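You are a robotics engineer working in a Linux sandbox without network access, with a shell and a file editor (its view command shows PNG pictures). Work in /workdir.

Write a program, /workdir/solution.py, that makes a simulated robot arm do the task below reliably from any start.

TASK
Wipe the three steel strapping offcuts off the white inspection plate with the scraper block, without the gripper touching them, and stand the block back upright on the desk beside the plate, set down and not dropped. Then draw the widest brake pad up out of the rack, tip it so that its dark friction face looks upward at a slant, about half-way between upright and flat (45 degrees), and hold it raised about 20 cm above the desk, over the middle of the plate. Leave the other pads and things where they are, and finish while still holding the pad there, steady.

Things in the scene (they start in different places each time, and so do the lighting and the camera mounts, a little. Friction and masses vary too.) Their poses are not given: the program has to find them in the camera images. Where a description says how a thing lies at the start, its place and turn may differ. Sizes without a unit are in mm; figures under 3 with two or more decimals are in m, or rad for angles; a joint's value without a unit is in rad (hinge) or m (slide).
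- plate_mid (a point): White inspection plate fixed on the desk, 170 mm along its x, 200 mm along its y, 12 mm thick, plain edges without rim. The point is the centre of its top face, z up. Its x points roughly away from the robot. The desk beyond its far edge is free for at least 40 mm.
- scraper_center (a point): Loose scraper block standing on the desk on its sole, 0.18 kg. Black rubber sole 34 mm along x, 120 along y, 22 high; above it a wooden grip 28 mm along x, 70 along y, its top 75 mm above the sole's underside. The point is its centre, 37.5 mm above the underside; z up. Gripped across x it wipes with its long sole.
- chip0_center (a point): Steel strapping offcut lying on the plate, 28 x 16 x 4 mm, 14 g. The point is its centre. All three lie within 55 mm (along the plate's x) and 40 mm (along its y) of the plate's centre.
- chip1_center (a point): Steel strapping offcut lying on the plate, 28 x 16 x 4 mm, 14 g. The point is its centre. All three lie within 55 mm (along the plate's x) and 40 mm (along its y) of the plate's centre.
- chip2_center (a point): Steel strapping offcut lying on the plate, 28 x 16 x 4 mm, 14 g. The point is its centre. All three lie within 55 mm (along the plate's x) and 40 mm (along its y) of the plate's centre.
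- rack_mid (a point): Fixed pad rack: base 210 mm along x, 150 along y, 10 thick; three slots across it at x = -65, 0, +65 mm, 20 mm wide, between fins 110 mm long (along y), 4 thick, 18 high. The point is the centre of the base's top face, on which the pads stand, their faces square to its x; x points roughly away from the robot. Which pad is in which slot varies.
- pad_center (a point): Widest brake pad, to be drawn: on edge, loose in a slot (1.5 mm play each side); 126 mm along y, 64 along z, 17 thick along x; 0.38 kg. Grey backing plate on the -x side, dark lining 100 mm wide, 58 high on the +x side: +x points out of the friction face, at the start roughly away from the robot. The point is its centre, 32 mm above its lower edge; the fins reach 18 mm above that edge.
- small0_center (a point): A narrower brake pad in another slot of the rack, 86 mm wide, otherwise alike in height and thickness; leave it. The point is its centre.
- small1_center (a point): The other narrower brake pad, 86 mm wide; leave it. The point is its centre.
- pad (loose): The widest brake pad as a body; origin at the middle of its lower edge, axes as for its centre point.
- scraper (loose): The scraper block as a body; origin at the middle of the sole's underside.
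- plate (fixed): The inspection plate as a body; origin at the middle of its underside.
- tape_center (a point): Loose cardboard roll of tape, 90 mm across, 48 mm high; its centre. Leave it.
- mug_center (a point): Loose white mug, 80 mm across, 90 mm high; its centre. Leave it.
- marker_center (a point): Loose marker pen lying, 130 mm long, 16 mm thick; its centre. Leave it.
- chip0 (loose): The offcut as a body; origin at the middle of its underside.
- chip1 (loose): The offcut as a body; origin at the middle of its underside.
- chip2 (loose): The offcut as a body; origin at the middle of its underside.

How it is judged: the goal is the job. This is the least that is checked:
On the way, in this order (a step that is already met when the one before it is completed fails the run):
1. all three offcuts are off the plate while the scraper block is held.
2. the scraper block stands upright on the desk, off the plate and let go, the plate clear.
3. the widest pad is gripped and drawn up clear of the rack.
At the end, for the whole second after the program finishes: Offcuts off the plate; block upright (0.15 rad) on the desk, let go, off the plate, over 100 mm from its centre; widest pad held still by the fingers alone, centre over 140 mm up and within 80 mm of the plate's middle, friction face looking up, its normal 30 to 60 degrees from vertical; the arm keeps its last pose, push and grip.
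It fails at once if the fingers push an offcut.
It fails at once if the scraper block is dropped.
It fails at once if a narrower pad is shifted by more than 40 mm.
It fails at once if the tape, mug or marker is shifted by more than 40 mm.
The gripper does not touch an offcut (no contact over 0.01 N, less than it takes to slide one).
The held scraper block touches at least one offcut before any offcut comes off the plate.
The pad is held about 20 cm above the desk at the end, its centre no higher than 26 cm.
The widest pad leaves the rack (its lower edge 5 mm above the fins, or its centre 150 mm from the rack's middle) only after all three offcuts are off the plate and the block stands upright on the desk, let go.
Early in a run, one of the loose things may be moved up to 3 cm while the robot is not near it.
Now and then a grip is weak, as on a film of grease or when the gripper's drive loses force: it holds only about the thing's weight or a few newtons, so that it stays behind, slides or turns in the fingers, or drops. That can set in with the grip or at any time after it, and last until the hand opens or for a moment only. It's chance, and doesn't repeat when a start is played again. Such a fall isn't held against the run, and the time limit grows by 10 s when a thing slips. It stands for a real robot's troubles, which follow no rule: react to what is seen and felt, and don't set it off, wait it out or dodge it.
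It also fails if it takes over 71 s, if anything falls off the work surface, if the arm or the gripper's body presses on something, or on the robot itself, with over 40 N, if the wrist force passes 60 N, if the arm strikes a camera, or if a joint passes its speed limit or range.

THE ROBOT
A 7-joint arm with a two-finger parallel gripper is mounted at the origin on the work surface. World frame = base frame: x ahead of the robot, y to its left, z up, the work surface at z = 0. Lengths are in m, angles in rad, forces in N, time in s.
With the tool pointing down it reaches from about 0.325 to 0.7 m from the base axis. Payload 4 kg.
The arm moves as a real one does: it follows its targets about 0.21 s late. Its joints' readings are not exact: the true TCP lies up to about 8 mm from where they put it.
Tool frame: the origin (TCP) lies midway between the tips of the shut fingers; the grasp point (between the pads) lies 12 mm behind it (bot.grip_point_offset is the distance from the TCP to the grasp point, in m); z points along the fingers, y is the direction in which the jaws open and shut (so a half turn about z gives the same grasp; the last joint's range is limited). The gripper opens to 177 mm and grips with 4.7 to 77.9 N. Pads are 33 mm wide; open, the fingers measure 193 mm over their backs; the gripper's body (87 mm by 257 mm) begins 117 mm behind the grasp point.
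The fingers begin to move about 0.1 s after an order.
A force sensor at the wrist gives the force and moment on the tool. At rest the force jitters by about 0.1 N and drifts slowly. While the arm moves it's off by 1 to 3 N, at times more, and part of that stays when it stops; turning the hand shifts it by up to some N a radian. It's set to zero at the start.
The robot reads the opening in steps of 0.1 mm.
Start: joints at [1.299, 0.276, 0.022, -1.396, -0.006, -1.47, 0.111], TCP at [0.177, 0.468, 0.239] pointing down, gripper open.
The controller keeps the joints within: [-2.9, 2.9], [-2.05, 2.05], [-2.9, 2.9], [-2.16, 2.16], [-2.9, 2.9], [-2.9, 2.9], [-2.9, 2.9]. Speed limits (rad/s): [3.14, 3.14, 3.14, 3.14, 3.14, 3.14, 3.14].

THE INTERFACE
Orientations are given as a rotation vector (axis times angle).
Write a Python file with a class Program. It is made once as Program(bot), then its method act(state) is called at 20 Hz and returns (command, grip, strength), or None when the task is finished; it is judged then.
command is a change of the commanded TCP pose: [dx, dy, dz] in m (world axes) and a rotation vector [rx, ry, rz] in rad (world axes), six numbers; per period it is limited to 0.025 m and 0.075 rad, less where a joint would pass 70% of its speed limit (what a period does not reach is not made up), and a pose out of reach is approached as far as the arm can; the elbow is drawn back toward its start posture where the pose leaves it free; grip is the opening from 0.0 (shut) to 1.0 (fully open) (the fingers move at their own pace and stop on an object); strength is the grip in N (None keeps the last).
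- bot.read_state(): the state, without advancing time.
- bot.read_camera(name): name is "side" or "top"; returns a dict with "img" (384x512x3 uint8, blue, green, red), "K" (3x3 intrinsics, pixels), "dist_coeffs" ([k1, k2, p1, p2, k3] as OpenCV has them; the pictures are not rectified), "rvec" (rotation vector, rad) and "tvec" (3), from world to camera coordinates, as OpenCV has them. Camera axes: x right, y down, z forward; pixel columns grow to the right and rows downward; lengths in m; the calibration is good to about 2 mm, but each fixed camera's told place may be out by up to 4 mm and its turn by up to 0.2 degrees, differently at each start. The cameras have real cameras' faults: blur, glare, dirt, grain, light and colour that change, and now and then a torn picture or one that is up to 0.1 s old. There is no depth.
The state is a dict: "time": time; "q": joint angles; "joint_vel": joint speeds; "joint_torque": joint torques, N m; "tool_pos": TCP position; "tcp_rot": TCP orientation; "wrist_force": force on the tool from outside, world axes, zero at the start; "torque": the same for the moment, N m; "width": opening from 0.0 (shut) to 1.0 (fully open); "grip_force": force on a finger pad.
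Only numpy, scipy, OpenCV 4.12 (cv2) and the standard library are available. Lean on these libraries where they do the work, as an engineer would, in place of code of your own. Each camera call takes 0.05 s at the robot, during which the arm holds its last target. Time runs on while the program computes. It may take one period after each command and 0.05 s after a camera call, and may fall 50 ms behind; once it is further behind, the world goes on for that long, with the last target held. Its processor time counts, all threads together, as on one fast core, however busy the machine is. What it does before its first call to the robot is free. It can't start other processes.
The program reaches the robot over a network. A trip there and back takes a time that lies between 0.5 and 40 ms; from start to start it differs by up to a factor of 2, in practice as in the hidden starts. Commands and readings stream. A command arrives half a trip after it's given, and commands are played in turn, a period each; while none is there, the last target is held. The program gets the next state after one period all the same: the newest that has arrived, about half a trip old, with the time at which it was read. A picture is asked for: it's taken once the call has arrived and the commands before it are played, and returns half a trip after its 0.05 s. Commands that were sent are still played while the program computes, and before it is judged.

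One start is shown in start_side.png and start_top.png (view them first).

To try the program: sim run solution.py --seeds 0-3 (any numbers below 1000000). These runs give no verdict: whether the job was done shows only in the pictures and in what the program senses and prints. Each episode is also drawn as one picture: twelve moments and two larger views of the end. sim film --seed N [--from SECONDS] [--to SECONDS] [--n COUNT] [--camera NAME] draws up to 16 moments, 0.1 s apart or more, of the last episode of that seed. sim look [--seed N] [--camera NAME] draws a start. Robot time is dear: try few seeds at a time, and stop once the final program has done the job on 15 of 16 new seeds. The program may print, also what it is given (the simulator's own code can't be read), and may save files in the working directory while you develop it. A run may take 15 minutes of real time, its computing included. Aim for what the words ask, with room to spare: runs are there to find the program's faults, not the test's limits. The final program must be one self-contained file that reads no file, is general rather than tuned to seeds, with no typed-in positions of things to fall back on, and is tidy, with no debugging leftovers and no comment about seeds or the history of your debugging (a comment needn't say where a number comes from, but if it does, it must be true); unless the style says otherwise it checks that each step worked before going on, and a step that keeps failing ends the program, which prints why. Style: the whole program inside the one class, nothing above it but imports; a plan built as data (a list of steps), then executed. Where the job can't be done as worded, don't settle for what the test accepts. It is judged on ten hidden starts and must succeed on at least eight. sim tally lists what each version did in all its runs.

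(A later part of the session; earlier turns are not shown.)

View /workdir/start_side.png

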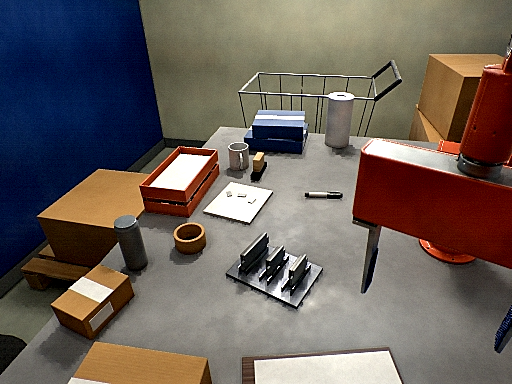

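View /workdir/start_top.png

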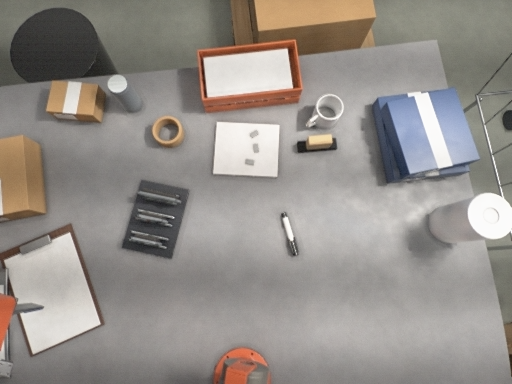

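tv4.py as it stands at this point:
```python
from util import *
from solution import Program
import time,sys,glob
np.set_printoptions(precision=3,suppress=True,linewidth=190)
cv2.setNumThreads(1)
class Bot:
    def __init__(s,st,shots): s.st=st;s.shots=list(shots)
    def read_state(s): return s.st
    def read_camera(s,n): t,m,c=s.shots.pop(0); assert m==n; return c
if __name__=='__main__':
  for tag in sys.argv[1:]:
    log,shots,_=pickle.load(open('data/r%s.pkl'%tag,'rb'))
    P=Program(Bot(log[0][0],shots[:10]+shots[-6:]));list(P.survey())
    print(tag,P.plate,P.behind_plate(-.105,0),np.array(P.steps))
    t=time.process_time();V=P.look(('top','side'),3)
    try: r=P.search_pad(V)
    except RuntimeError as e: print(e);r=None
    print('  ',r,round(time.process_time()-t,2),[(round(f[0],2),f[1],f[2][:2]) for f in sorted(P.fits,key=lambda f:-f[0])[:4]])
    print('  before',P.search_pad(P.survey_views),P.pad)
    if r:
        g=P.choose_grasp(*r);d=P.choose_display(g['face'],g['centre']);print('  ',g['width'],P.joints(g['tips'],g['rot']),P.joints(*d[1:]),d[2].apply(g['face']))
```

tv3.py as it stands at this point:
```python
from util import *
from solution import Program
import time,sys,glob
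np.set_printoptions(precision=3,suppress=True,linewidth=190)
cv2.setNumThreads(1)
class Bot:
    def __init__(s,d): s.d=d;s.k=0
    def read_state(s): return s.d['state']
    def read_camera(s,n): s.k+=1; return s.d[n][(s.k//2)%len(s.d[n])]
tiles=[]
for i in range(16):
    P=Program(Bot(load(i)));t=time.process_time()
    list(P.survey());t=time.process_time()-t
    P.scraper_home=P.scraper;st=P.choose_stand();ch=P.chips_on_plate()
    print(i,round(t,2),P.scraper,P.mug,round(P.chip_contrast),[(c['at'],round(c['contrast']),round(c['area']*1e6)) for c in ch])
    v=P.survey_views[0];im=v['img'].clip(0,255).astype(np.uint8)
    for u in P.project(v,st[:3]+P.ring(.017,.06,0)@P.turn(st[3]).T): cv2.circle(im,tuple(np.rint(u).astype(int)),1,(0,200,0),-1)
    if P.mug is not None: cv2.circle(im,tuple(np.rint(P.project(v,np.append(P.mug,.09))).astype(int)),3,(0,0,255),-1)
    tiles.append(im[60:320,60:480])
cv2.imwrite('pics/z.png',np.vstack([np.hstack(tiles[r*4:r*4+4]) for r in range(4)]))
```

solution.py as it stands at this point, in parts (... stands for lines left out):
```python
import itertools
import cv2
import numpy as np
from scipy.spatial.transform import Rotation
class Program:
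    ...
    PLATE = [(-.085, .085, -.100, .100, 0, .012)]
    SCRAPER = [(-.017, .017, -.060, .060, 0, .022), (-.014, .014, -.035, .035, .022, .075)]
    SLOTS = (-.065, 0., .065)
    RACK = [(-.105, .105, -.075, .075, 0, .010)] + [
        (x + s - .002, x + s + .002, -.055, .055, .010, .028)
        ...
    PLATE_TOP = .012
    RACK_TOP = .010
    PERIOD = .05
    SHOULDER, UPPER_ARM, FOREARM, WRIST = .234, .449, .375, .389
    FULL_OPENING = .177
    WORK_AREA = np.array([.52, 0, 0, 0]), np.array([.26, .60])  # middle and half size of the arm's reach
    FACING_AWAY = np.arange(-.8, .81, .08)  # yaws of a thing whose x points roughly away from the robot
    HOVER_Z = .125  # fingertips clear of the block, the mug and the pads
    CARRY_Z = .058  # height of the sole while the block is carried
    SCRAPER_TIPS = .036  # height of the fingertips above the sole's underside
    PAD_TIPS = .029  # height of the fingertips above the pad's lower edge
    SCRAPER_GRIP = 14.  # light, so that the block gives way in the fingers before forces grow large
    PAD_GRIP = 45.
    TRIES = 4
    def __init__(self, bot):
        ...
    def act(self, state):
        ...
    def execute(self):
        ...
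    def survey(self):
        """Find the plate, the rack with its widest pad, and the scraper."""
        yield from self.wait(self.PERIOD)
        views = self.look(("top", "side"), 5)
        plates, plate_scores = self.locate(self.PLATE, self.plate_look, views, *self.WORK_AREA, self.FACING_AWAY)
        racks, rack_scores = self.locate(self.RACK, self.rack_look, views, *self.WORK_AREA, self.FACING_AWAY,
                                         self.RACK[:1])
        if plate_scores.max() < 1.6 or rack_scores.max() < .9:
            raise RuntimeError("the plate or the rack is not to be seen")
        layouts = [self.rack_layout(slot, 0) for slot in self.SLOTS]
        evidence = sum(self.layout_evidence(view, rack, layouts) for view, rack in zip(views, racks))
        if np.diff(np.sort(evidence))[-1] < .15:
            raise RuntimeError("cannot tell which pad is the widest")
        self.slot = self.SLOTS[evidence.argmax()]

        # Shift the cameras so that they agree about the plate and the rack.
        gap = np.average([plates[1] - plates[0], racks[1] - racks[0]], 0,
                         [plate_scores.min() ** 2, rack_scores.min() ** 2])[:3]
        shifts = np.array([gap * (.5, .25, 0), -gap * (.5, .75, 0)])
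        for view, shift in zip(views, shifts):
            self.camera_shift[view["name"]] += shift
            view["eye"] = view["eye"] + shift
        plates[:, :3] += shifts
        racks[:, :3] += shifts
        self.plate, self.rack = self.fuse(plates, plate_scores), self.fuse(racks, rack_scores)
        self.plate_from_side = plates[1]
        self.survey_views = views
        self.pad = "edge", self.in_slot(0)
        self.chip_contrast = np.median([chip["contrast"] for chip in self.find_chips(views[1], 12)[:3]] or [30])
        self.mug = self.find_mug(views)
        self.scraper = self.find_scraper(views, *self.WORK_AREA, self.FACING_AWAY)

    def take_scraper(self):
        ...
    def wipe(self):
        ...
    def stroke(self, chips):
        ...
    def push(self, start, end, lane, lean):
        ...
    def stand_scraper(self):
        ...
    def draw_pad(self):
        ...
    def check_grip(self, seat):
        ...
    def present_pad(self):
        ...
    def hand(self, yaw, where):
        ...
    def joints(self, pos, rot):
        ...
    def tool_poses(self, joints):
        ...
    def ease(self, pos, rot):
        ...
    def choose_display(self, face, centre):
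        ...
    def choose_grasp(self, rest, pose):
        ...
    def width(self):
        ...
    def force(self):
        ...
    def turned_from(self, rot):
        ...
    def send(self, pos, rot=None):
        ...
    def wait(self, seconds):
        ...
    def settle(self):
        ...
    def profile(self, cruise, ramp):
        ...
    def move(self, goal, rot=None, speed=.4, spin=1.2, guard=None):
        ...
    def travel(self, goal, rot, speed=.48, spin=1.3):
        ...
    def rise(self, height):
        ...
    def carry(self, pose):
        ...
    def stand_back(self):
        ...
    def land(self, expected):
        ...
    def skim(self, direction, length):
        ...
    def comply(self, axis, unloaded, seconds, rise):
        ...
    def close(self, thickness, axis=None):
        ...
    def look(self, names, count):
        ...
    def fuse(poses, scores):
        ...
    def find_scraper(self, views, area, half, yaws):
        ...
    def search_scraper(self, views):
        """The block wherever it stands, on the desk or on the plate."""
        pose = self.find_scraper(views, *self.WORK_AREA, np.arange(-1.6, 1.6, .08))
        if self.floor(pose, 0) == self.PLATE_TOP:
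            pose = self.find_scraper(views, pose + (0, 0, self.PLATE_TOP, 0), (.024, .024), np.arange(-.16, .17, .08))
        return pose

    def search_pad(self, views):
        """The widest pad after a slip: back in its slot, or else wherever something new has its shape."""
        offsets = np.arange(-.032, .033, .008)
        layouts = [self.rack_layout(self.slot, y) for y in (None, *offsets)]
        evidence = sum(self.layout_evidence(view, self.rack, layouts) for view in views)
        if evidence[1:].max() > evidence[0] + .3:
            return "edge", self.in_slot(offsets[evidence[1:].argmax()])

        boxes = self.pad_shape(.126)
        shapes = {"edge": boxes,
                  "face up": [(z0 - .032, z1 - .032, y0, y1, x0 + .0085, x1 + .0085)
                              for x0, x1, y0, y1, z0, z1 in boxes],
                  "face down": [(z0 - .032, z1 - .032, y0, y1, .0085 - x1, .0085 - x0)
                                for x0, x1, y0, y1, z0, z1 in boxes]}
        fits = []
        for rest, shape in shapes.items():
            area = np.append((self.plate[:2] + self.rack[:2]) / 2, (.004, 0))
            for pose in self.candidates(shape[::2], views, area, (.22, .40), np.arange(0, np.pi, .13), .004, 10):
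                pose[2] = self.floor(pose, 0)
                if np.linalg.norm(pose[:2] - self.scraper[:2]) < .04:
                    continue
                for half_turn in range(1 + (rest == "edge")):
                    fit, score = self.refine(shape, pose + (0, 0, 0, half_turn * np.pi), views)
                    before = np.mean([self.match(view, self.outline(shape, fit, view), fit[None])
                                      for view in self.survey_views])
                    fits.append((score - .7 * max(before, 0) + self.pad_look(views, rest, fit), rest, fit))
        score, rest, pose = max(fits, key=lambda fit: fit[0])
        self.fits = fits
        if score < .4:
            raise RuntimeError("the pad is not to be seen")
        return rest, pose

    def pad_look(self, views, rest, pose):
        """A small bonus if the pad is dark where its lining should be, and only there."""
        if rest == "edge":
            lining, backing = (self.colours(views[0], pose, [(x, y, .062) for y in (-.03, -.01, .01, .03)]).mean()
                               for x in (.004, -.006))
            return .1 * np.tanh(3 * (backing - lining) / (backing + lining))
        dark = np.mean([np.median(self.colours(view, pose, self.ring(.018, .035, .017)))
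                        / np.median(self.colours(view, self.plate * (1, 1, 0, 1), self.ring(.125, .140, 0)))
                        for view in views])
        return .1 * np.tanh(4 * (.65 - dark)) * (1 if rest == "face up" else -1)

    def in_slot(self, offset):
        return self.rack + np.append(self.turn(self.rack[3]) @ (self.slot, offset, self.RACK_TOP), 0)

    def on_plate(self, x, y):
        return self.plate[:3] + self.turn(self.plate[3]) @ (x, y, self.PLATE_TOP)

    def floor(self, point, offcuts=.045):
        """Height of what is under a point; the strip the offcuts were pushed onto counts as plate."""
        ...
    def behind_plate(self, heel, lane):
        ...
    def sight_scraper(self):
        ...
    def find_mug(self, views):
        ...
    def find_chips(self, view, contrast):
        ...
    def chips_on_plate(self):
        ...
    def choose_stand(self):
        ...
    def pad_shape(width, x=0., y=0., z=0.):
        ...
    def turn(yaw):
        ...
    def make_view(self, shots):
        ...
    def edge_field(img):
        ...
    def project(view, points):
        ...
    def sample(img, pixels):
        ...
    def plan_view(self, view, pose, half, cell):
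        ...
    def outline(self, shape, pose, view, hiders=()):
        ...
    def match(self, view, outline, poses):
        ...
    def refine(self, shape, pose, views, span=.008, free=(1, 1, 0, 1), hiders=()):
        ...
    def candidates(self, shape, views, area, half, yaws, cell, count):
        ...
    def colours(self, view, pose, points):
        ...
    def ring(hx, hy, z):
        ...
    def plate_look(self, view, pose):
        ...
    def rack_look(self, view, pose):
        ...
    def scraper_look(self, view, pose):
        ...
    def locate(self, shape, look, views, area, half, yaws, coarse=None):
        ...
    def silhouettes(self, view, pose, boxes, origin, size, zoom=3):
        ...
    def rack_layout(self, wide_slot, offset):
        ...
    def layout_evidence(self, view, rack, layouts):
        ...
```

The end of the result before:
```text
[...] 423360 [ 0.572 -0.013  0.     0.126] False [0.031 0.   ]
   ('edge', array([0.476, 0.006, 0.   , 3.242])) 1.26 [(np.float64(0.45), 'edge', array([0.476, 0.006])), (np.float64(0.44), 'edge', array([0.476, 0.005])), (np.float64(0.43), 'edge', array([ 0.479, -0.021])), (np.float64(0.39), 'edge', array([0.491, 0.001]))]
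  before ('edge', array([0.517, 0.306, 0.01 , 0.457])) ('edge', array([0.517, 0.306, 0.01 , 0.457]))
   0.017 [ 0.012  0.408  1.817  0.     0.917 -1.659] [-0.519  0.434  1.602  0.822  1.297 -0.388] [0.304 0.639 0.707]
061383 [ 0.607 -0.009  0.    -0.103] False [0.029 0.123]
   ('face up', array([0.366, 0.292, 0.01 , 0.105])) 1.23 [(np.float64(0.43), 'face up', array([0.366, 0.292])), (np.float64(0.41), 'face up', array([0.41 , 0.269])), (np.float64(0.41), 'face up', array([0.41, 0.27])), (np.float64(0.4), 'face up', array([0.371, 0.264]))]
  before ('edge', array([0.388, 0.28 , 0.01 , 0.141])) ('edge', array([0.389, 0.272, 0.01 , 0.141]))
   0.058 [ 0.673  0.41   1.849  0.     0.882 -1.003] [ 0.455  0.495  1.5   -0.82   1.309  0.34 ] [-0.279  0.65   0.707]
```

```bash
cd /workdir; cat > tv5.py <<'E'
from tv4 import *
T=[]
for tag in sys.argv[1:]:
    log,shots,_=pickle.load(open('data/r%s.pkl'%tag,'rb'))
    P=Program(Bot(log[0][0],shots[:10]+shots[-6:]));list(P.survey());V=P.look(('top','side'),3)
    row=[]
    for v,o in zip(V,P.survey_views):
        d=128+100*np.log((v['img'].clip(0)+20)/(o['img'].clip(0)+20))
        for im in (v['img'],d): row.append(P.plan_view(dict(v,img=im),np.array([.55,.05,.02,-np.pi/2]),np.array([.4,.2]),.0018)[::-1].clip(0,255).astype(np.uint8))
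    T.append(np.hstack(row))
cv2.imwrite('pics/z.png',np.vstack(T))
E
python3 tv5.py 352332 351332 355332 484358 220359 423360 061383
```

View /workdir/pics/z.png

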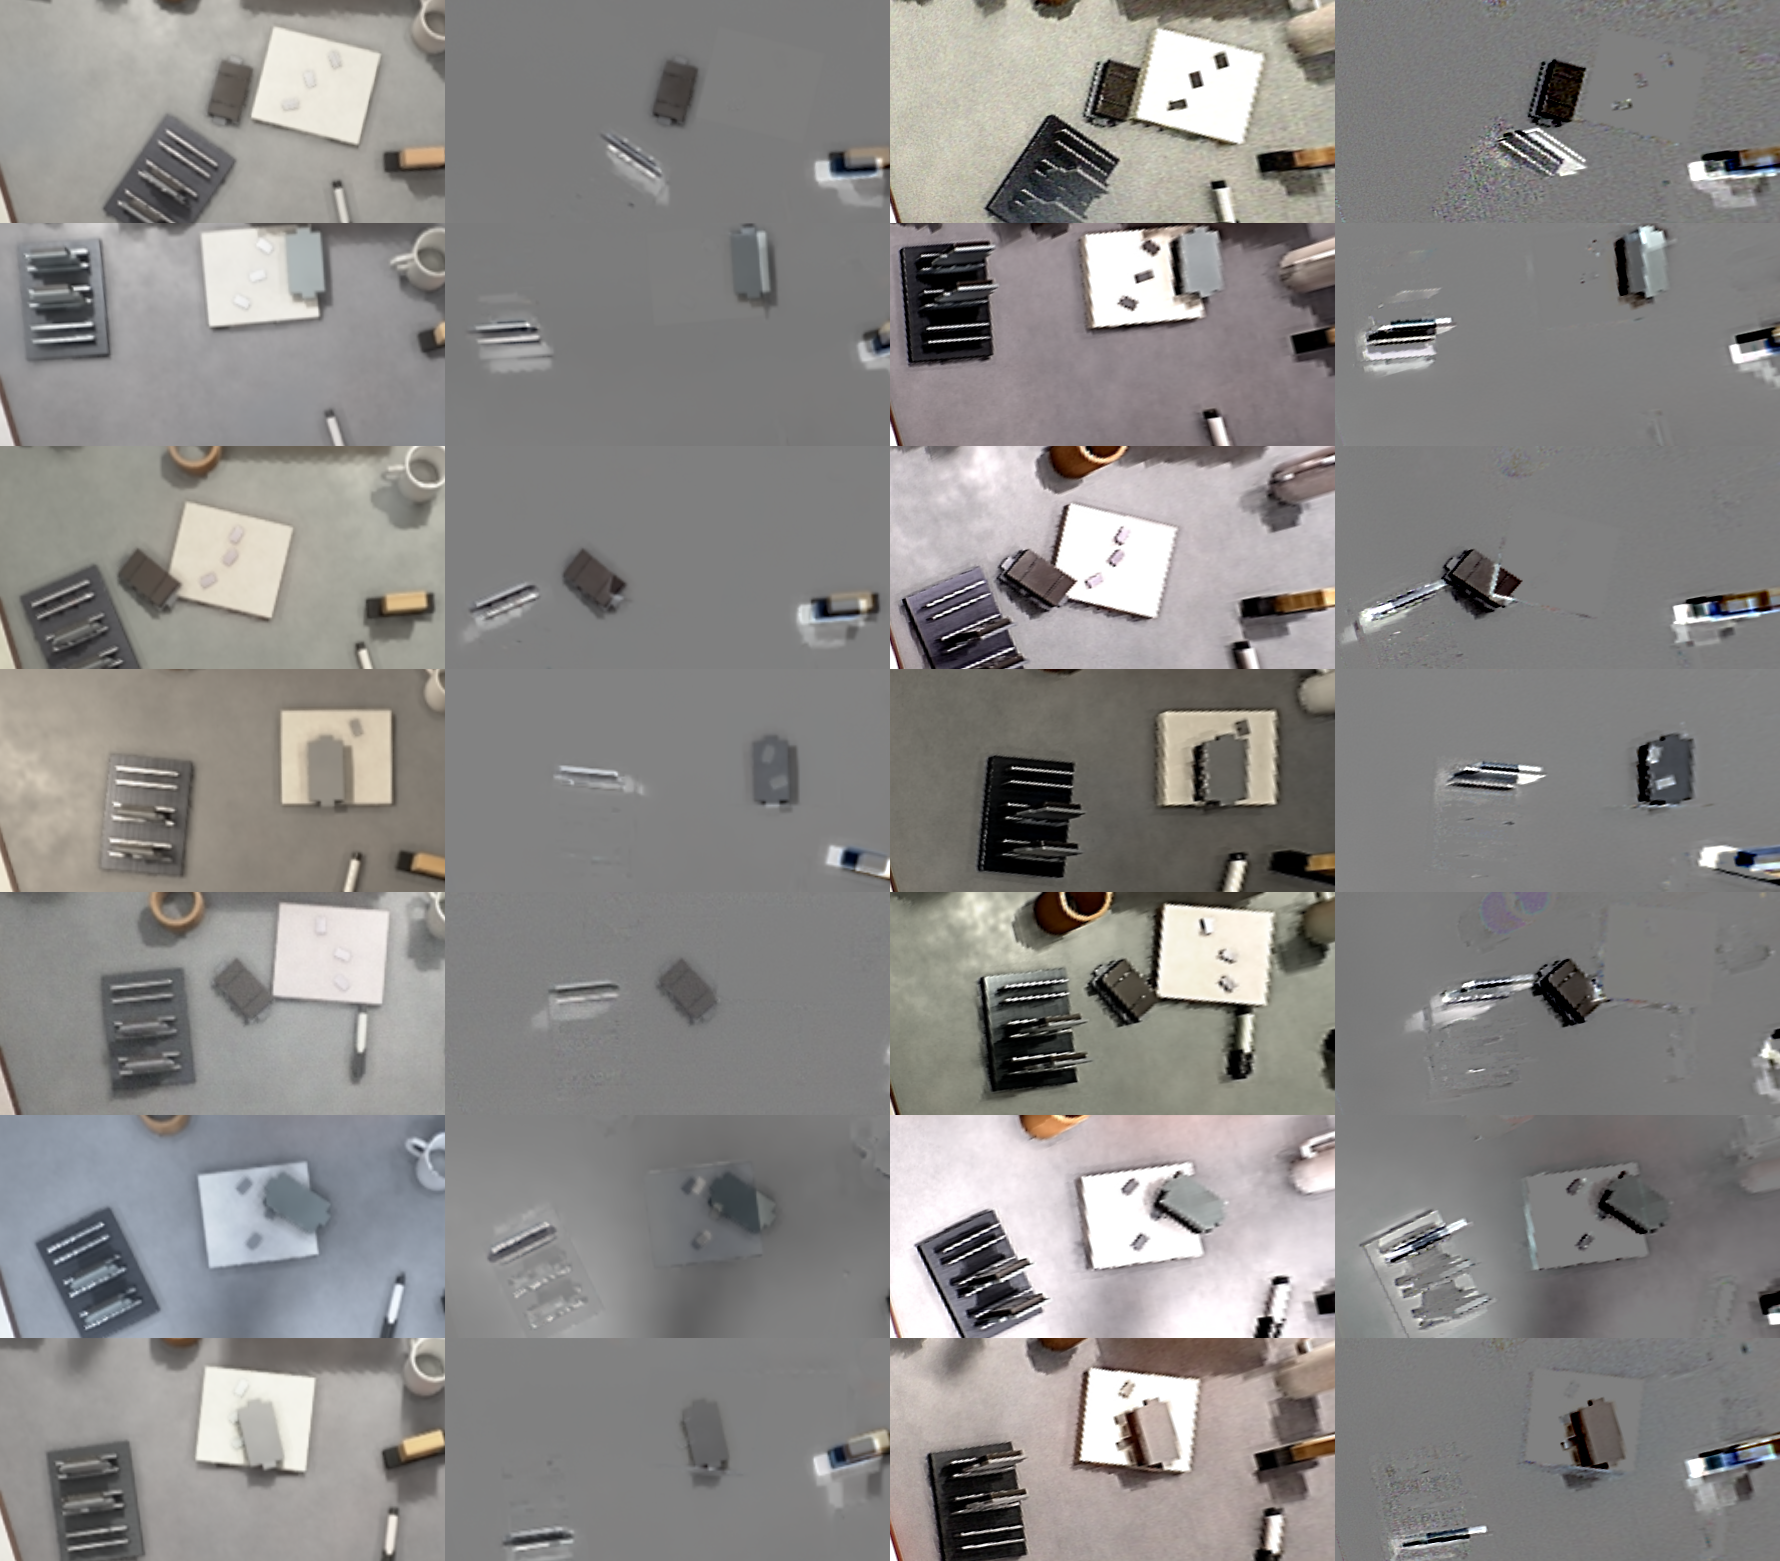

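```bash
cd /workdir; cat > e3.py <<'E'
exec(open('ed.py').read())
func('search_pad','''
    def search_pad(self, views):
        """How and where the widest pad rests after a slip: back in its slot, or where the desk has changed."""
        offsets = np.arange(-.032, .033, .008)
        layouts = [self.rack_layout(self.slot, y) for y in (None, *offsets)]
        evidence = sum(self.layout_evidence(view, self.rack, layouts) for view in views)
        if evidence[1:].max() > evidence[0] + .3:
            return "edge", self.in_slot(offsets[evidence[1:].argmax()])

        boxes = self.pad_shape(.126)
        shapes = {"edge": boxes,
                  "face up": [(z0 - .032, z1 - .032, y0, y1, x0 + .0085, x1 + .0085)
                              for x0, x1, y0, y1, z0, z1 in boxes],
                  "face down": [(z0 - .032, z1 - .032, y0, y1, .0085 - x1, .0085 - x0)
                                for x0, x1, y0, y1, z0, z1 in boxes]}
        area, fits = self.find_change(views), []
        for rest, shape in shapes.items():
            for view in views:
                for guess in self.candidates(shape[::2], [view], area, (.04, .04), np.arange(0, np.pi, .1), .004, 2):
                    for yaw in (0, np.pi)[:1 + (rest == "edge")]:
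                        pose, score = self.refine(shape, guess + (0, 0, .003, yaw), views, .006, (1, 1, 1, 1))
                        fits.append((score + self.pad_look(views, rest, pose), rest, pose))
        score, rest, pose = max(fits, key=lambda fit: fit[0])
        self.fits = fits
        if score < .45:
            raise RuntimeError("the pad is not to be seen")
        if pose[2] < self.floor(pose, 0) + .004:
            pose[2] = self.floor(pose, 0)
        return rest, pose

    def find_change(self, views):
        """Where both cameras see the most change since the survey, apart from the block and the empty slot."""
        (area, half), cell = self.WORK_AREA, .004
        changes = []
        for now, then in zip(views, self.survey_views):
            ratio = np.log((np.maximum(now["img"], 0) + 20) / (np.maximum(then["img"], 0) + 20))
            plan = self.plan_view(dict(now, img=ratio), area + (0, 0, .02, 0), half, cell)
            changes.append(np.abs(plan - cv2.blur(plan, (61, 61))).mean(2).clip(0, .5))
        change = np.sqrt(changes[0] * changes[1])
        for pose in (self.scraper, self.scraper_seen, self.scraper_home, self.in_slot(0)):
            corners = (pose[:2] - area[:2] + half + self.ring(.03, .085, 0)[:, :2] @ self.turn(pose[3])[:2, :2].T)
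            cv2.fillConvexPoly(change, cv2.convexHull(np.int32(corners / cell)), 0)
        peak = cv2.minMaxLoc(cv2.GaussianBlur(change, (0, 0), 6))[3]
        place = np.append(area[:2] - half + np.array(peak) * cell, 0)
        return np.array([*place[:2], self.floor(place, 0), 0])
''')
func('pad_look','''
    def pad_look(self, views, rest, pose):
        """A small bonus if the pad is dark where its lining should be, and only there."""
        top, side = views
        if rest == "edge":
            lining, backing = (self.colours(top, pose, [(x, y, .062) for y in (-.03, -.01, .01, .03)]).mean()
                               for x in (.004, -.006))
            return .1 * np.tanh(3 * (backing - lining) / (backing + lining))
        shade = (np.median(self.colours(side, pose, self.ring(.018, .035, .017)))
                 / np.median(self.colours(side, self.plate, self.ring(.125, .140, 0))))
        self.shade = shade
        return .1 * np.tanh(4 * (.6 - shade)) * (1 if rest == "face up" else -1)
''')
rep("        self.scraper = self.find_scraper(views, *self.WORK_AREA, self.FACING_AWAY)","        self.scraper = self.scraper_seen = self.find_scraper(views, *self.WORK_AREA, self.FACING_AWAY)")
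save()
t=open('tv4.py').read().replace("    t=time.process_time();V","    P.scraper_home=P.scraper\n    t=time.process_time();V").replace("    print('  before'","    if r: P.pad_look(V,*r);print('  shade',P.shade)\n    #")
open('tv4.py','w').write(t)
E
python3 e3.py;OMP_NUM_THREADS=1 python3 tv4.py 352332 351332 355332 484358 220359 423360 061383 | sed 's/np.float64//g;s/array//g'
```

```text
352332 [ 0.599 -0.118  0.    -0.248] False [0.035 0.076]
   ('face up', ([0.585, 0.037, 0.   , 1.313])) 1.05 [((0.8), 'face up', ([0.585, 0.037])), ((0.8), 'face up', ([0.586, 0.037])), ((0.77), 'face up', ([0.589, 0.039])), ((0.68), 'face up', ([0.577, 0.039]))]
  shade 0.26767218
   0.1 [ 0.063  0.639  1.486  0.     1.018 -1.25 ] [ 0.273  0.5    1.491 -0.82   1.309  0.336] [-0.159  0.689  0.707]
351332 [ 0.66  -0.016  0.     0.092] False [0.028 0.052]
   ('face down', ([ 0.677, -0.098,  0.012,  1.66 ])) 1.07 [((0.78), 'face down', ([ 0.677, -0.098])), ((0.78), 'face down', ([ 0.677, -0.098])), ((0.68), 'face down', ([ 0.663, -0.099])), ((0.67), 'face down', ([ 0.661, -0.099]))]
  shade 1.1694263
   0.126 [-0.461  1.179  0.613  0.59   1.732  1.002] [ 0.528  1.27   0.876 -1.37   2.019  2.171] [ 0.033 -0.706  0.707]
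355332 [ 0.547  0.04   0.    -0.232] False [0.017 0.048]
   ('face up', ([0.511, 0.182, 0.009, 2.523])) 1.15 [((0.61), 'face up', ([0.511, 0.182])), ((0.58), 'face up', ([0.512, 0.181])), ((0.43), 'face up', ([0.5  , 0.185])), ((0.36), 'edge', ([0.53 , 0.146]))]
  shade 0.49712002
   0.058 [ 0.341  0.546  1.625  0.     0.971 -0.611] [ 0.595  0.391  1.662 -0.818  1.303  0.418] [-0.335  0.623  0.707]
484358 [ 0.594 -0.156  0.     0.001] False [0.034 0.066]
   ('face down', ([ 0.566, -0.134,  0.016,  1.608])) 1.2 [((0.66), 'face down', ([ 0.566, -0.134])), ((0.62), 'face up', ([ 0.568, -0.135])), ((0.62), 'face up', ([ 0.568, -0.134])), ((0.59), 'face down', ([ 0.557, -0.134]))]
  shade 1.1101669
   0.126 [-0.589  0.932  1.122  0.549  1.549  0.8  ] [ 0.331  1.186  1.078 -1.292  2.018  2.305] [-0.13  -0.695  0.707]
220359 [ 0.643 -0.145  0.    -0.075] True [0.357 1.056]
   ('face up', ([0.57 , 0.02 , 0.   , 2.277])) 1.5 [((0.59), 'face up', ([0.57, 0.02])), ((0.58), 'face up', ([0.57 , 0.019])), ((0.47), 'face up', ([0.565, 0.017])), ((0.45), 'face down', ([ 0.617, -0.012]))]
  shade 0.49156147
   0.058 [ 0.034  0.608  1.541  0.     0.992 -0.672] [ 0.209  0.591  1.338 -0.816  1.327  0.266] [-0.14   0.693  0.707]
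423360 [ 0.572 -0.013  0.     0.126] False [0.031 0.   ]
   ('face down', ([ 0.589, -0.081,  0.012,  2.581])) 1.21 [((0.53), 'face down', ([ 0.589, -0.081])), ((0.5), 'face down', ([ 0.579, -0.079])), ((0.49), 'face down', ([ 0.579, -0.077])), ((0.45), 'face up', ([ 0.581, -0.079]))]
  shade 0.8068967
   0.064 [ 0.18   1.036  0.917 -0.499  1.689  2.38 ] [ 0.69   0.956  1.688 -1.353  1.784 -0.486] [ 0.274 -0.652  0.707]
061383 [ 0.607 -0.009  0.    -0.103] False [0.029 0.123]
   ('face down', ([ 0.577, -0.02 ,  0.012,  1.813])) 1.25 [((0.64), 'face down', ([ 0.577, -0.02 ])), ((0.64), 'face down', ([ 0.577, -0.02 ])), ((0.53), 'face up', ([ 0.577, -0.02 ])), ((0.53), 'face up', ([ 0.578, -0.02 ]))]
  shade 1.0652099
   0.126 [-0.392  0.931  1.137  0.546  1.541  0.787] [ 0.578  1.174  1.106 -1.28   2.018  2.324] [ 0.04  -0.706  0.707]
```

```bash
cd /workdir; sed -i 's/4 \* (.6 - shade)/4 * (.68 - shade)/; /self.shade = shade/d; /self.fits = fits/d; /self.steps = steps/d' solution.py
cat >> tail.txt <<'E'
    def search_pad(s,*a):
        r=super().search_pad(*a); s.p('pad',r); return r
    def push(s,*a):
        s.p('push',np.round(a,3)); yield from super().push(*a)
E
cat > drop.txt <<'E'

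import random
Base2=Program
class Program(Base2):
    at=None
    def STEP(s):
        if s.at is None: s.at=len(s.log)+random.Random(int(s.tag)).randint(LO,HI)
        yield from super().STEP()
    def act(s,st):
        r=super().act(st)
        if s.at and r and s.at<=len(s.log)<s.at+8:
            if len(s.log)==s.at: s.p('DROP at',st['tool_pos']); s.wd=st['width']
            return r[0],s.wd+.04,r[2]
        return r
E
(cat solution.py tail.txt; sed 's/STEP/present_pad/;s/LO,HI/0,62/' drop.txt) > dev2.py; sim run dev2.py --seeds 20-25 | grep -v -e ' scraper \[' -e printed -e sight -e drawn
```

```text
seed 20: stopped at 71.00 s: out of time (71.0 s, 0.97 s of it while the program computed)
  peaks (forces smoothed over 0.04 s; joint_speed as a share of its limit): {'wrist_N': 5.36, 'joint_speed': 0.28}
    log 896525
      0.0 plate [ 0.5013 -0.2074  0.      0.015 ] rack [ 0.496   0.2721  0.     -0.3254] -0.065 scr [ 0.5672 -0.4098  0.      0.0717]
      7.9 closed 0.0281 [-1.4 -0.6  1.8]
      8.8 chips [([0.005, -0.007], 161, 736), ([0.049, -0.036], 157, 784), ([-0.047, -0.035], 142, 708)]
      10.8 push [-0.064  0.101 -0.021  0.   ]
      12.9 land 0.6
      16.3 skim F [-2.2 -1.1 -3. ] [-0.2  0.5 -1.3] z [-1.1  1.7 -0.1 -0.3 -0.2 -0.1 -0.1 -0.1]
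      18.5 chips [([0.033, -0.087], 97, 456)]
      20.0 push [-0.048  0.101 -0.087  0.   ]
      22.1 land 0.5
      25.2 skim F [-2.1 -1.2 -2.8] [-0.6  0.5 -0.6] z [-1.3  1.7 -0.1 -0.4 -0.3 -0.2 -0.2]
      27.6 chips [([0.032, -0.087], 96, 424)]
      29.1 push [-0.048  0.101 -0.087  0.   ]
      31.2 land 0.5
      34.4 skim F [-2.1 -1.2 -3.4] [-0.3  0.5 -1. ] z [-1.3  1.8 -0.1 -0.4 -0.3 -0.2 -0.2]
      36.7 chips [([0.032, -0.087], 96, 428)]
      38.3 push [-0.048  0.101 -0.087  0.   ]
      40.4 land 0.5
      43.5 skim F [-2.2 -1.1 -2.7] [-0.5  0.2 -0.8] z [-1.3  1.8 -0.1 -0.4 -0.3 -0.2 -0.2]
      45.9 chips [([0.032, -0.087], 94, 420)]
    45.9 s: 'wipe' failed: offcuts stay on the plate
      45.9 chips [([0.033, -0.087], 95, 420)]
      47.6 push [-0.048  0.101 -0.087  0.   ]
      49.7 land 0.5
      52.9 skim F [-2.6 -1.4 -2.8] [-0.2  0.5 -0.6] z [-1.3  1.5 -0.1 -0.3 -0.2 -0.2 -0.2]
      55.2 chips [([0.032, -0.087], 95, 428)]
      56.8 push [-0.048  0.101 -0.087  0.   ]
      58.9 land 0.5
      62.0 skim F [-1.9 -1.3 -3.2] [-0.6  0.4 -1. ] z [-1.3  1.7 -0.1 -0.4 -0.3 -0.2 -0.2]
      64.4 chips [([0.032, -0.087], 96, 432)]
      65.9 push [-0.048  0.101 -0.087  0.   ]
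      68.0 land 0.5
seed 21: ran (48.01 s, 1.88 s of it while the program computed)
  peaks (forces smoothed over 0.04 s; joint_speed as a share of its limit): {'wrist_N': 9.9, 'joint_speed': 0.5}
    log 482028
      0.0 plate [ 0.5989 -0.1179  0.     -0.248 ] rack [ 0.4185  0.1456  0.     -0.5991] 0.065 scr [ 0.447  -0.2776  0.      0.0451]
      7.8 closed 0.028 [-2.   1.8  5.9]
      8.8 chips [([0.009, 0.01], 158, 688), ([0.054, -0.026], 158, 704), ([-0.043, 0.032], 151, 628)]
      10.5 push [-0.064  0.101  0.003  0.   ]
      12.8 land 0.1
      16.2 skim F [-1.7 -0.5 -3.2] [ 1.3  1.1 -0.8] z [-1.2  2.3 -0.  -0.3 -0.2 -0.2 -0.1 -0.1]
      18.5 chips []
      21.0 land 0.0
      25.9 closed 0.0169 [0.2 0.2 1.7]
      30.2 DROP at [ 0.5924 -0.1154  0.194 ]
      30.4 WEAK 1.4 [ 0.5971 -0.1197  0.197 ]
    30.9 s: 'present pad' failed: it slipped out of the fingers
      30.9 weak over 0.0 [ 0.6009 -0.1192  0.199 ]
      34.5 pad ('face up', array([ 0.6527, -0.1927,  0.012 ,  1.8387]))
      41.0 closed 0.0578 [ 0.5 -0.2  0.6]
    46.7 s: done
    end [ 0.599  -0.118   0.2005] [ 0.4913  0.5419 -0.2261 -1.5597 -0.7211 -1.217   0.3843] [ 0.4724 -1.7759 -3.0198] [1.4642 0.3573 0.0566] 0.057440191657271704
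seed 22: stopped at 71.00 s: out of time (71.0 s, 1.06 s of it while the program computed)
  peaks (forces smoothed over 0.04 s; joint_speed as a share of its limit): {'wrist_N': 6.11, 'joint_speed': 0.33}
    log 561715
      0.0 plate [ 0.6604 -0.0161  0.      0.0918] rack [0.6135 0.3388 0.     0.078 ] -0.065 scr [ 0.5351 -0.3564  0.      0.2443]
      7.9 closed 0.0281 [ 0.5 -0.9  2.3]
      8.9 chips [([-0.003, 0.001], 141, 612), ([0.056, -0.016], 140, 1028), ([-0.048, 0.034], 127, 704)]
      11.1 push [-0.07   0.101  0.009  0.   ]
      13.3 land 0.0
      16.8 skim F [-2.5 -1.4 -2.5] [0.7 0.9 2.6] z [-1.4 -1.2 -1.1 -1.1 -0.9 -0.9 -1.  -1.2]
      18.9 chips [([0.073, -0.015], 112, 480)]
      20.2 push [-0.048  0.101 -0.015  0.   ]
      22.4 land 0.1
      25.5 skim F [-2.5 -1.6 -2.4] [0.7 0.3 3.4] z [-1.3 -1.3 -1.2 -0.9 -0.9 -1.  -1.2]
      27.6 chips [([0.073, -0.015], 111, 480)]
      28.9 push [-0.048  0.101 -0.015  0.   ]
      31.1 land 0.1
      34.3 skim F [-2.  -1.5 -2.4] [0.9 0.  3.5] z [-1.3 -1.3 -1.2 -0.9 -0.9 -1.  -1.2]
      36.4 chips [([0.073, -0.015], 111, 488)]
      37.6 push [-0.048  0.101 -0.015  0.   ]
      39.9 land 0.0
      43.1 skim F [-1.2 -1.3 -2.5] [1.1 0.7 3.6] z [-1.4 -1.4 -1.2 -0.9 -0.9 -1.  -1.2]
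      45.2 chips [([0.073, -0.015], 111, 484)]
    45.2 s: 'wipe' failed: offcuts stay on the plate
      45.2 chips [([0.073, -0.016], 111, 488)]
      46.6 push [-0.048  0.101 -0.016  0.   ]
      48.8 land -0.1
      52.0 skim F [-1.3 -1.5 -2.4] [1.  0.3 2.6] z [-1.3 -1.3 -1.1 -0.9 -0.9 -1.  -1.2]
      54.1 chips [([0.073, -0.015], 112, 484)]
      55.4 push [-0.048  0.101 -0.015  0.   ]
      57.7 land -0.2
      60.8 skim F [-3.  -1.3 -2.5] [1.1 0.1 4.5] z [-1.3 -1.3 -1.3 -1.  -0.9 -0.9 -1.2]
      62.9 chips [([0.073, -0.016], 111, 484)]
      64.2 push [-0.048  0.101 -0.016  0.   ]
      66.5 land -0.2
      69.7 skim F [-2.3 -1.  -2.5] [1.2 0.3 4.4] z [-1.3 -1.3 -1.3 -1.  -0.9 -1.  -1.2]
seed 23: stopped at 71.00 s: out of time (71.0 s, 4.72 s of it while the program computed)
  peaks (forces smoothed over 0.04 s; joint_speed as a share of its limit): {'wrist_N': 9.12, 'joint_speed': 0.39}
    log 650470
      0.0 plate [ 0.5472  0.0401  0.     -0.2324] rack [0.4122 0.3076 0.     0.4003] 0.065 scr [ 0.456  -0.2483  0.      0.1381]
      7.8 closed 0.0279 [-0.8  2.   3.2]
      8.8 chips [([0.043, 0.0], 103, 436), ([0.005, -0.002], 100, 668), ([-0.047, 0.033], 85, 304)]
      11.0 push [-0.066  0.101  0.016  0.   ]
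      13.2 land 0.3
      16.6 skim F [-1.2 -0.1 -2.9] [ 0.8  1.4 -1.4] z [-0.7  1.6 -0.1 -0.3 -0.2 -0.1 -0.1 -0.1]
      18.8 chips []
      21.1 land 0.7
      26.8 closed 0.0169 [0.8 4.3 0.8]
      32.2 DROP at [0.5486 0.0389 0.199 ]
      32.4 WEAK 1.5 [0.5491 0.0389 0.1977]
    32.9 s: 'present pad' failed: it slipped out of the fingers
      32.9 weak over 0.0 [0.5485 0.0383 0.198 ]
      36.6 pad ('edge', array([0.5214, 0.0082, 0.0192, 5.1469]))
    42.9 s: 'draw pad' failed: the fingers shut to 0 mm
      46.8 pad ('edge', array([0.5214, 0.0082, 0.0192, 5.1469]))
    53.0 s: 'draw pad' failed: the fingers shut to 0 mm
      56.9 pad ('edge', array([0.5214, 0.0082, 0.0192, 5.1469]))
    63.2 s: 'draw pad' failed: the fingers shut to 0 mm
      67.1 pad ('edge', array([0.5214, 0.0077, 0.0192, 5.1496]))
seed 24: ran (53.08 s, 1.72 s of it while the program computed)
  peaks (forces smoothed over 0.04 s; joint_speed as a share of its limit): {'wrist_N': 6.62, 'joint_speed': 0.5}
    log 786891
      0.0 plate [ 0.5945 -0.1556  0.      0.0015] rack [ 0.4875  0.1894  0.     -0.0946] 0.065 scr [ 0.4027 -0.2977  0.     -0.2303]
      7.8 closed 0.028 [-0.2  0.   2.7]
      8.8 chips [([0.005, 0.023], 146, 748), ([-0.046, 0.003], 140, 712), ([0.052, -0.038], 130, 724)]
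      10.5 push [-0.066  0.101 -0.007  0.   ]
      12.8 land -0.3
      16.2 skim F [-1.2 -1.4 -3.3] [ 0.6  0.1 -1.3] z [-1.   1.8 -0.1 -0.3 -0.2 -0.1 -0.1 -0.1]
      18.4 chips []
      21.0 land -0.5
      26.4 closed 0.0169 [-1.3 -0.1  1.9]
      31.8 DROP at [ 0.5962 -0.1565  0.1971]
      31.9 WEAK 1.5 [ 0.5956 -0.1562  0.1962]
    32.4 s: 'present pad' failed: it slipped out of the fingers
      32.4 weak over 0.0 [ 0.5948 -0.1586  0.1983]
      36.0 pad ('face down', array([ 0.5728, -0.1965,  0.012 ,  1.8387]))
      43.6 closed 0.1256 [ 3.2 -0.3  0.5]
    51.8 s: done
    end [ 0.5951 -0.1522  0.1964] [ 0.5361  1.2768 -0.3777 -1.1547 -0.9554 -1.7966  2.3429] [ 2.958   0.8286 -5.7526] [ 2.3067 -0.5242  0.0338] 0.12488976324689967
seed 25: ran (60.1 s, 2.06 s of it while the program computed)
  peaks (forces smoothed over 0.04 s; joint_speed as a share of its limit): {'wrist_N': 5.72, 'joint_speed': 0.31}
    log 941811
      0.0 plate [ 0.6427 -0.1451  0.     -0.075 ] rack [0.5046 0.1868 0.     0.1089] 0.065 scr [ 0.4524 -0.4092  0.     -0.4328]
      8.2 closed 0.0281 [-0.1  0.2  3.3]
      9.2 chips [([0.045, 0.025], 139, 436), ([-0.055, -0.024], 123, 612), ([-0.006, -0.018], 97, 432)]
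      11.7 push [-0.076 -0.04   0.001  0.35 ]
      15.3 land -0.2
      16.8 skim F [-0.9 -0.3 -2. ] [ 0.2  0.7 -0.7] z [-0.6  1.  -0.1]
      17.0 push [-0.048  0.101  0.001  0.   ]
      19.8 land 0.1
      23.0 skim F [-1.1 -0.6 -2. ] [ 0.4  0.5 -0.5] z [-1.3  2.2  0.  -0.3 -0.2 -0.2 -0.3]
      25.1 chips []
      27.5 land 0.3
      32.4 closed 0.0169 [ 0.2 -0.1  2. ]
      36.6 DROP at [ 0.6194 -0.0244  0.1697]
      36.7 WEAK 1.3 [ 0.6241 -0.0486  0.1734]
    37.2 s: 'present pad' failed: it slipped out of the fingers
      37.2 weak over 0.0 [ 0.6406 -0.1228  0.1938]
      40.9 pad ('face down', array([ 0.6303, -0.1405,  0.012 ,  1.7867]))
      49.1 closed 0.1256 [-0.2 -0.   0.1]
    58.8 s: done
    end [ 0.6432 -0.1416  0.1965] [ 0.554   1.406  -0.5401 -0.9402 -0.8655 -1.7557  2.1932] [ 0.2203  0.2801 -4.2222] [ 2.2622 -0.3454 -0.0089] 0.12488976324689967
6 run
```

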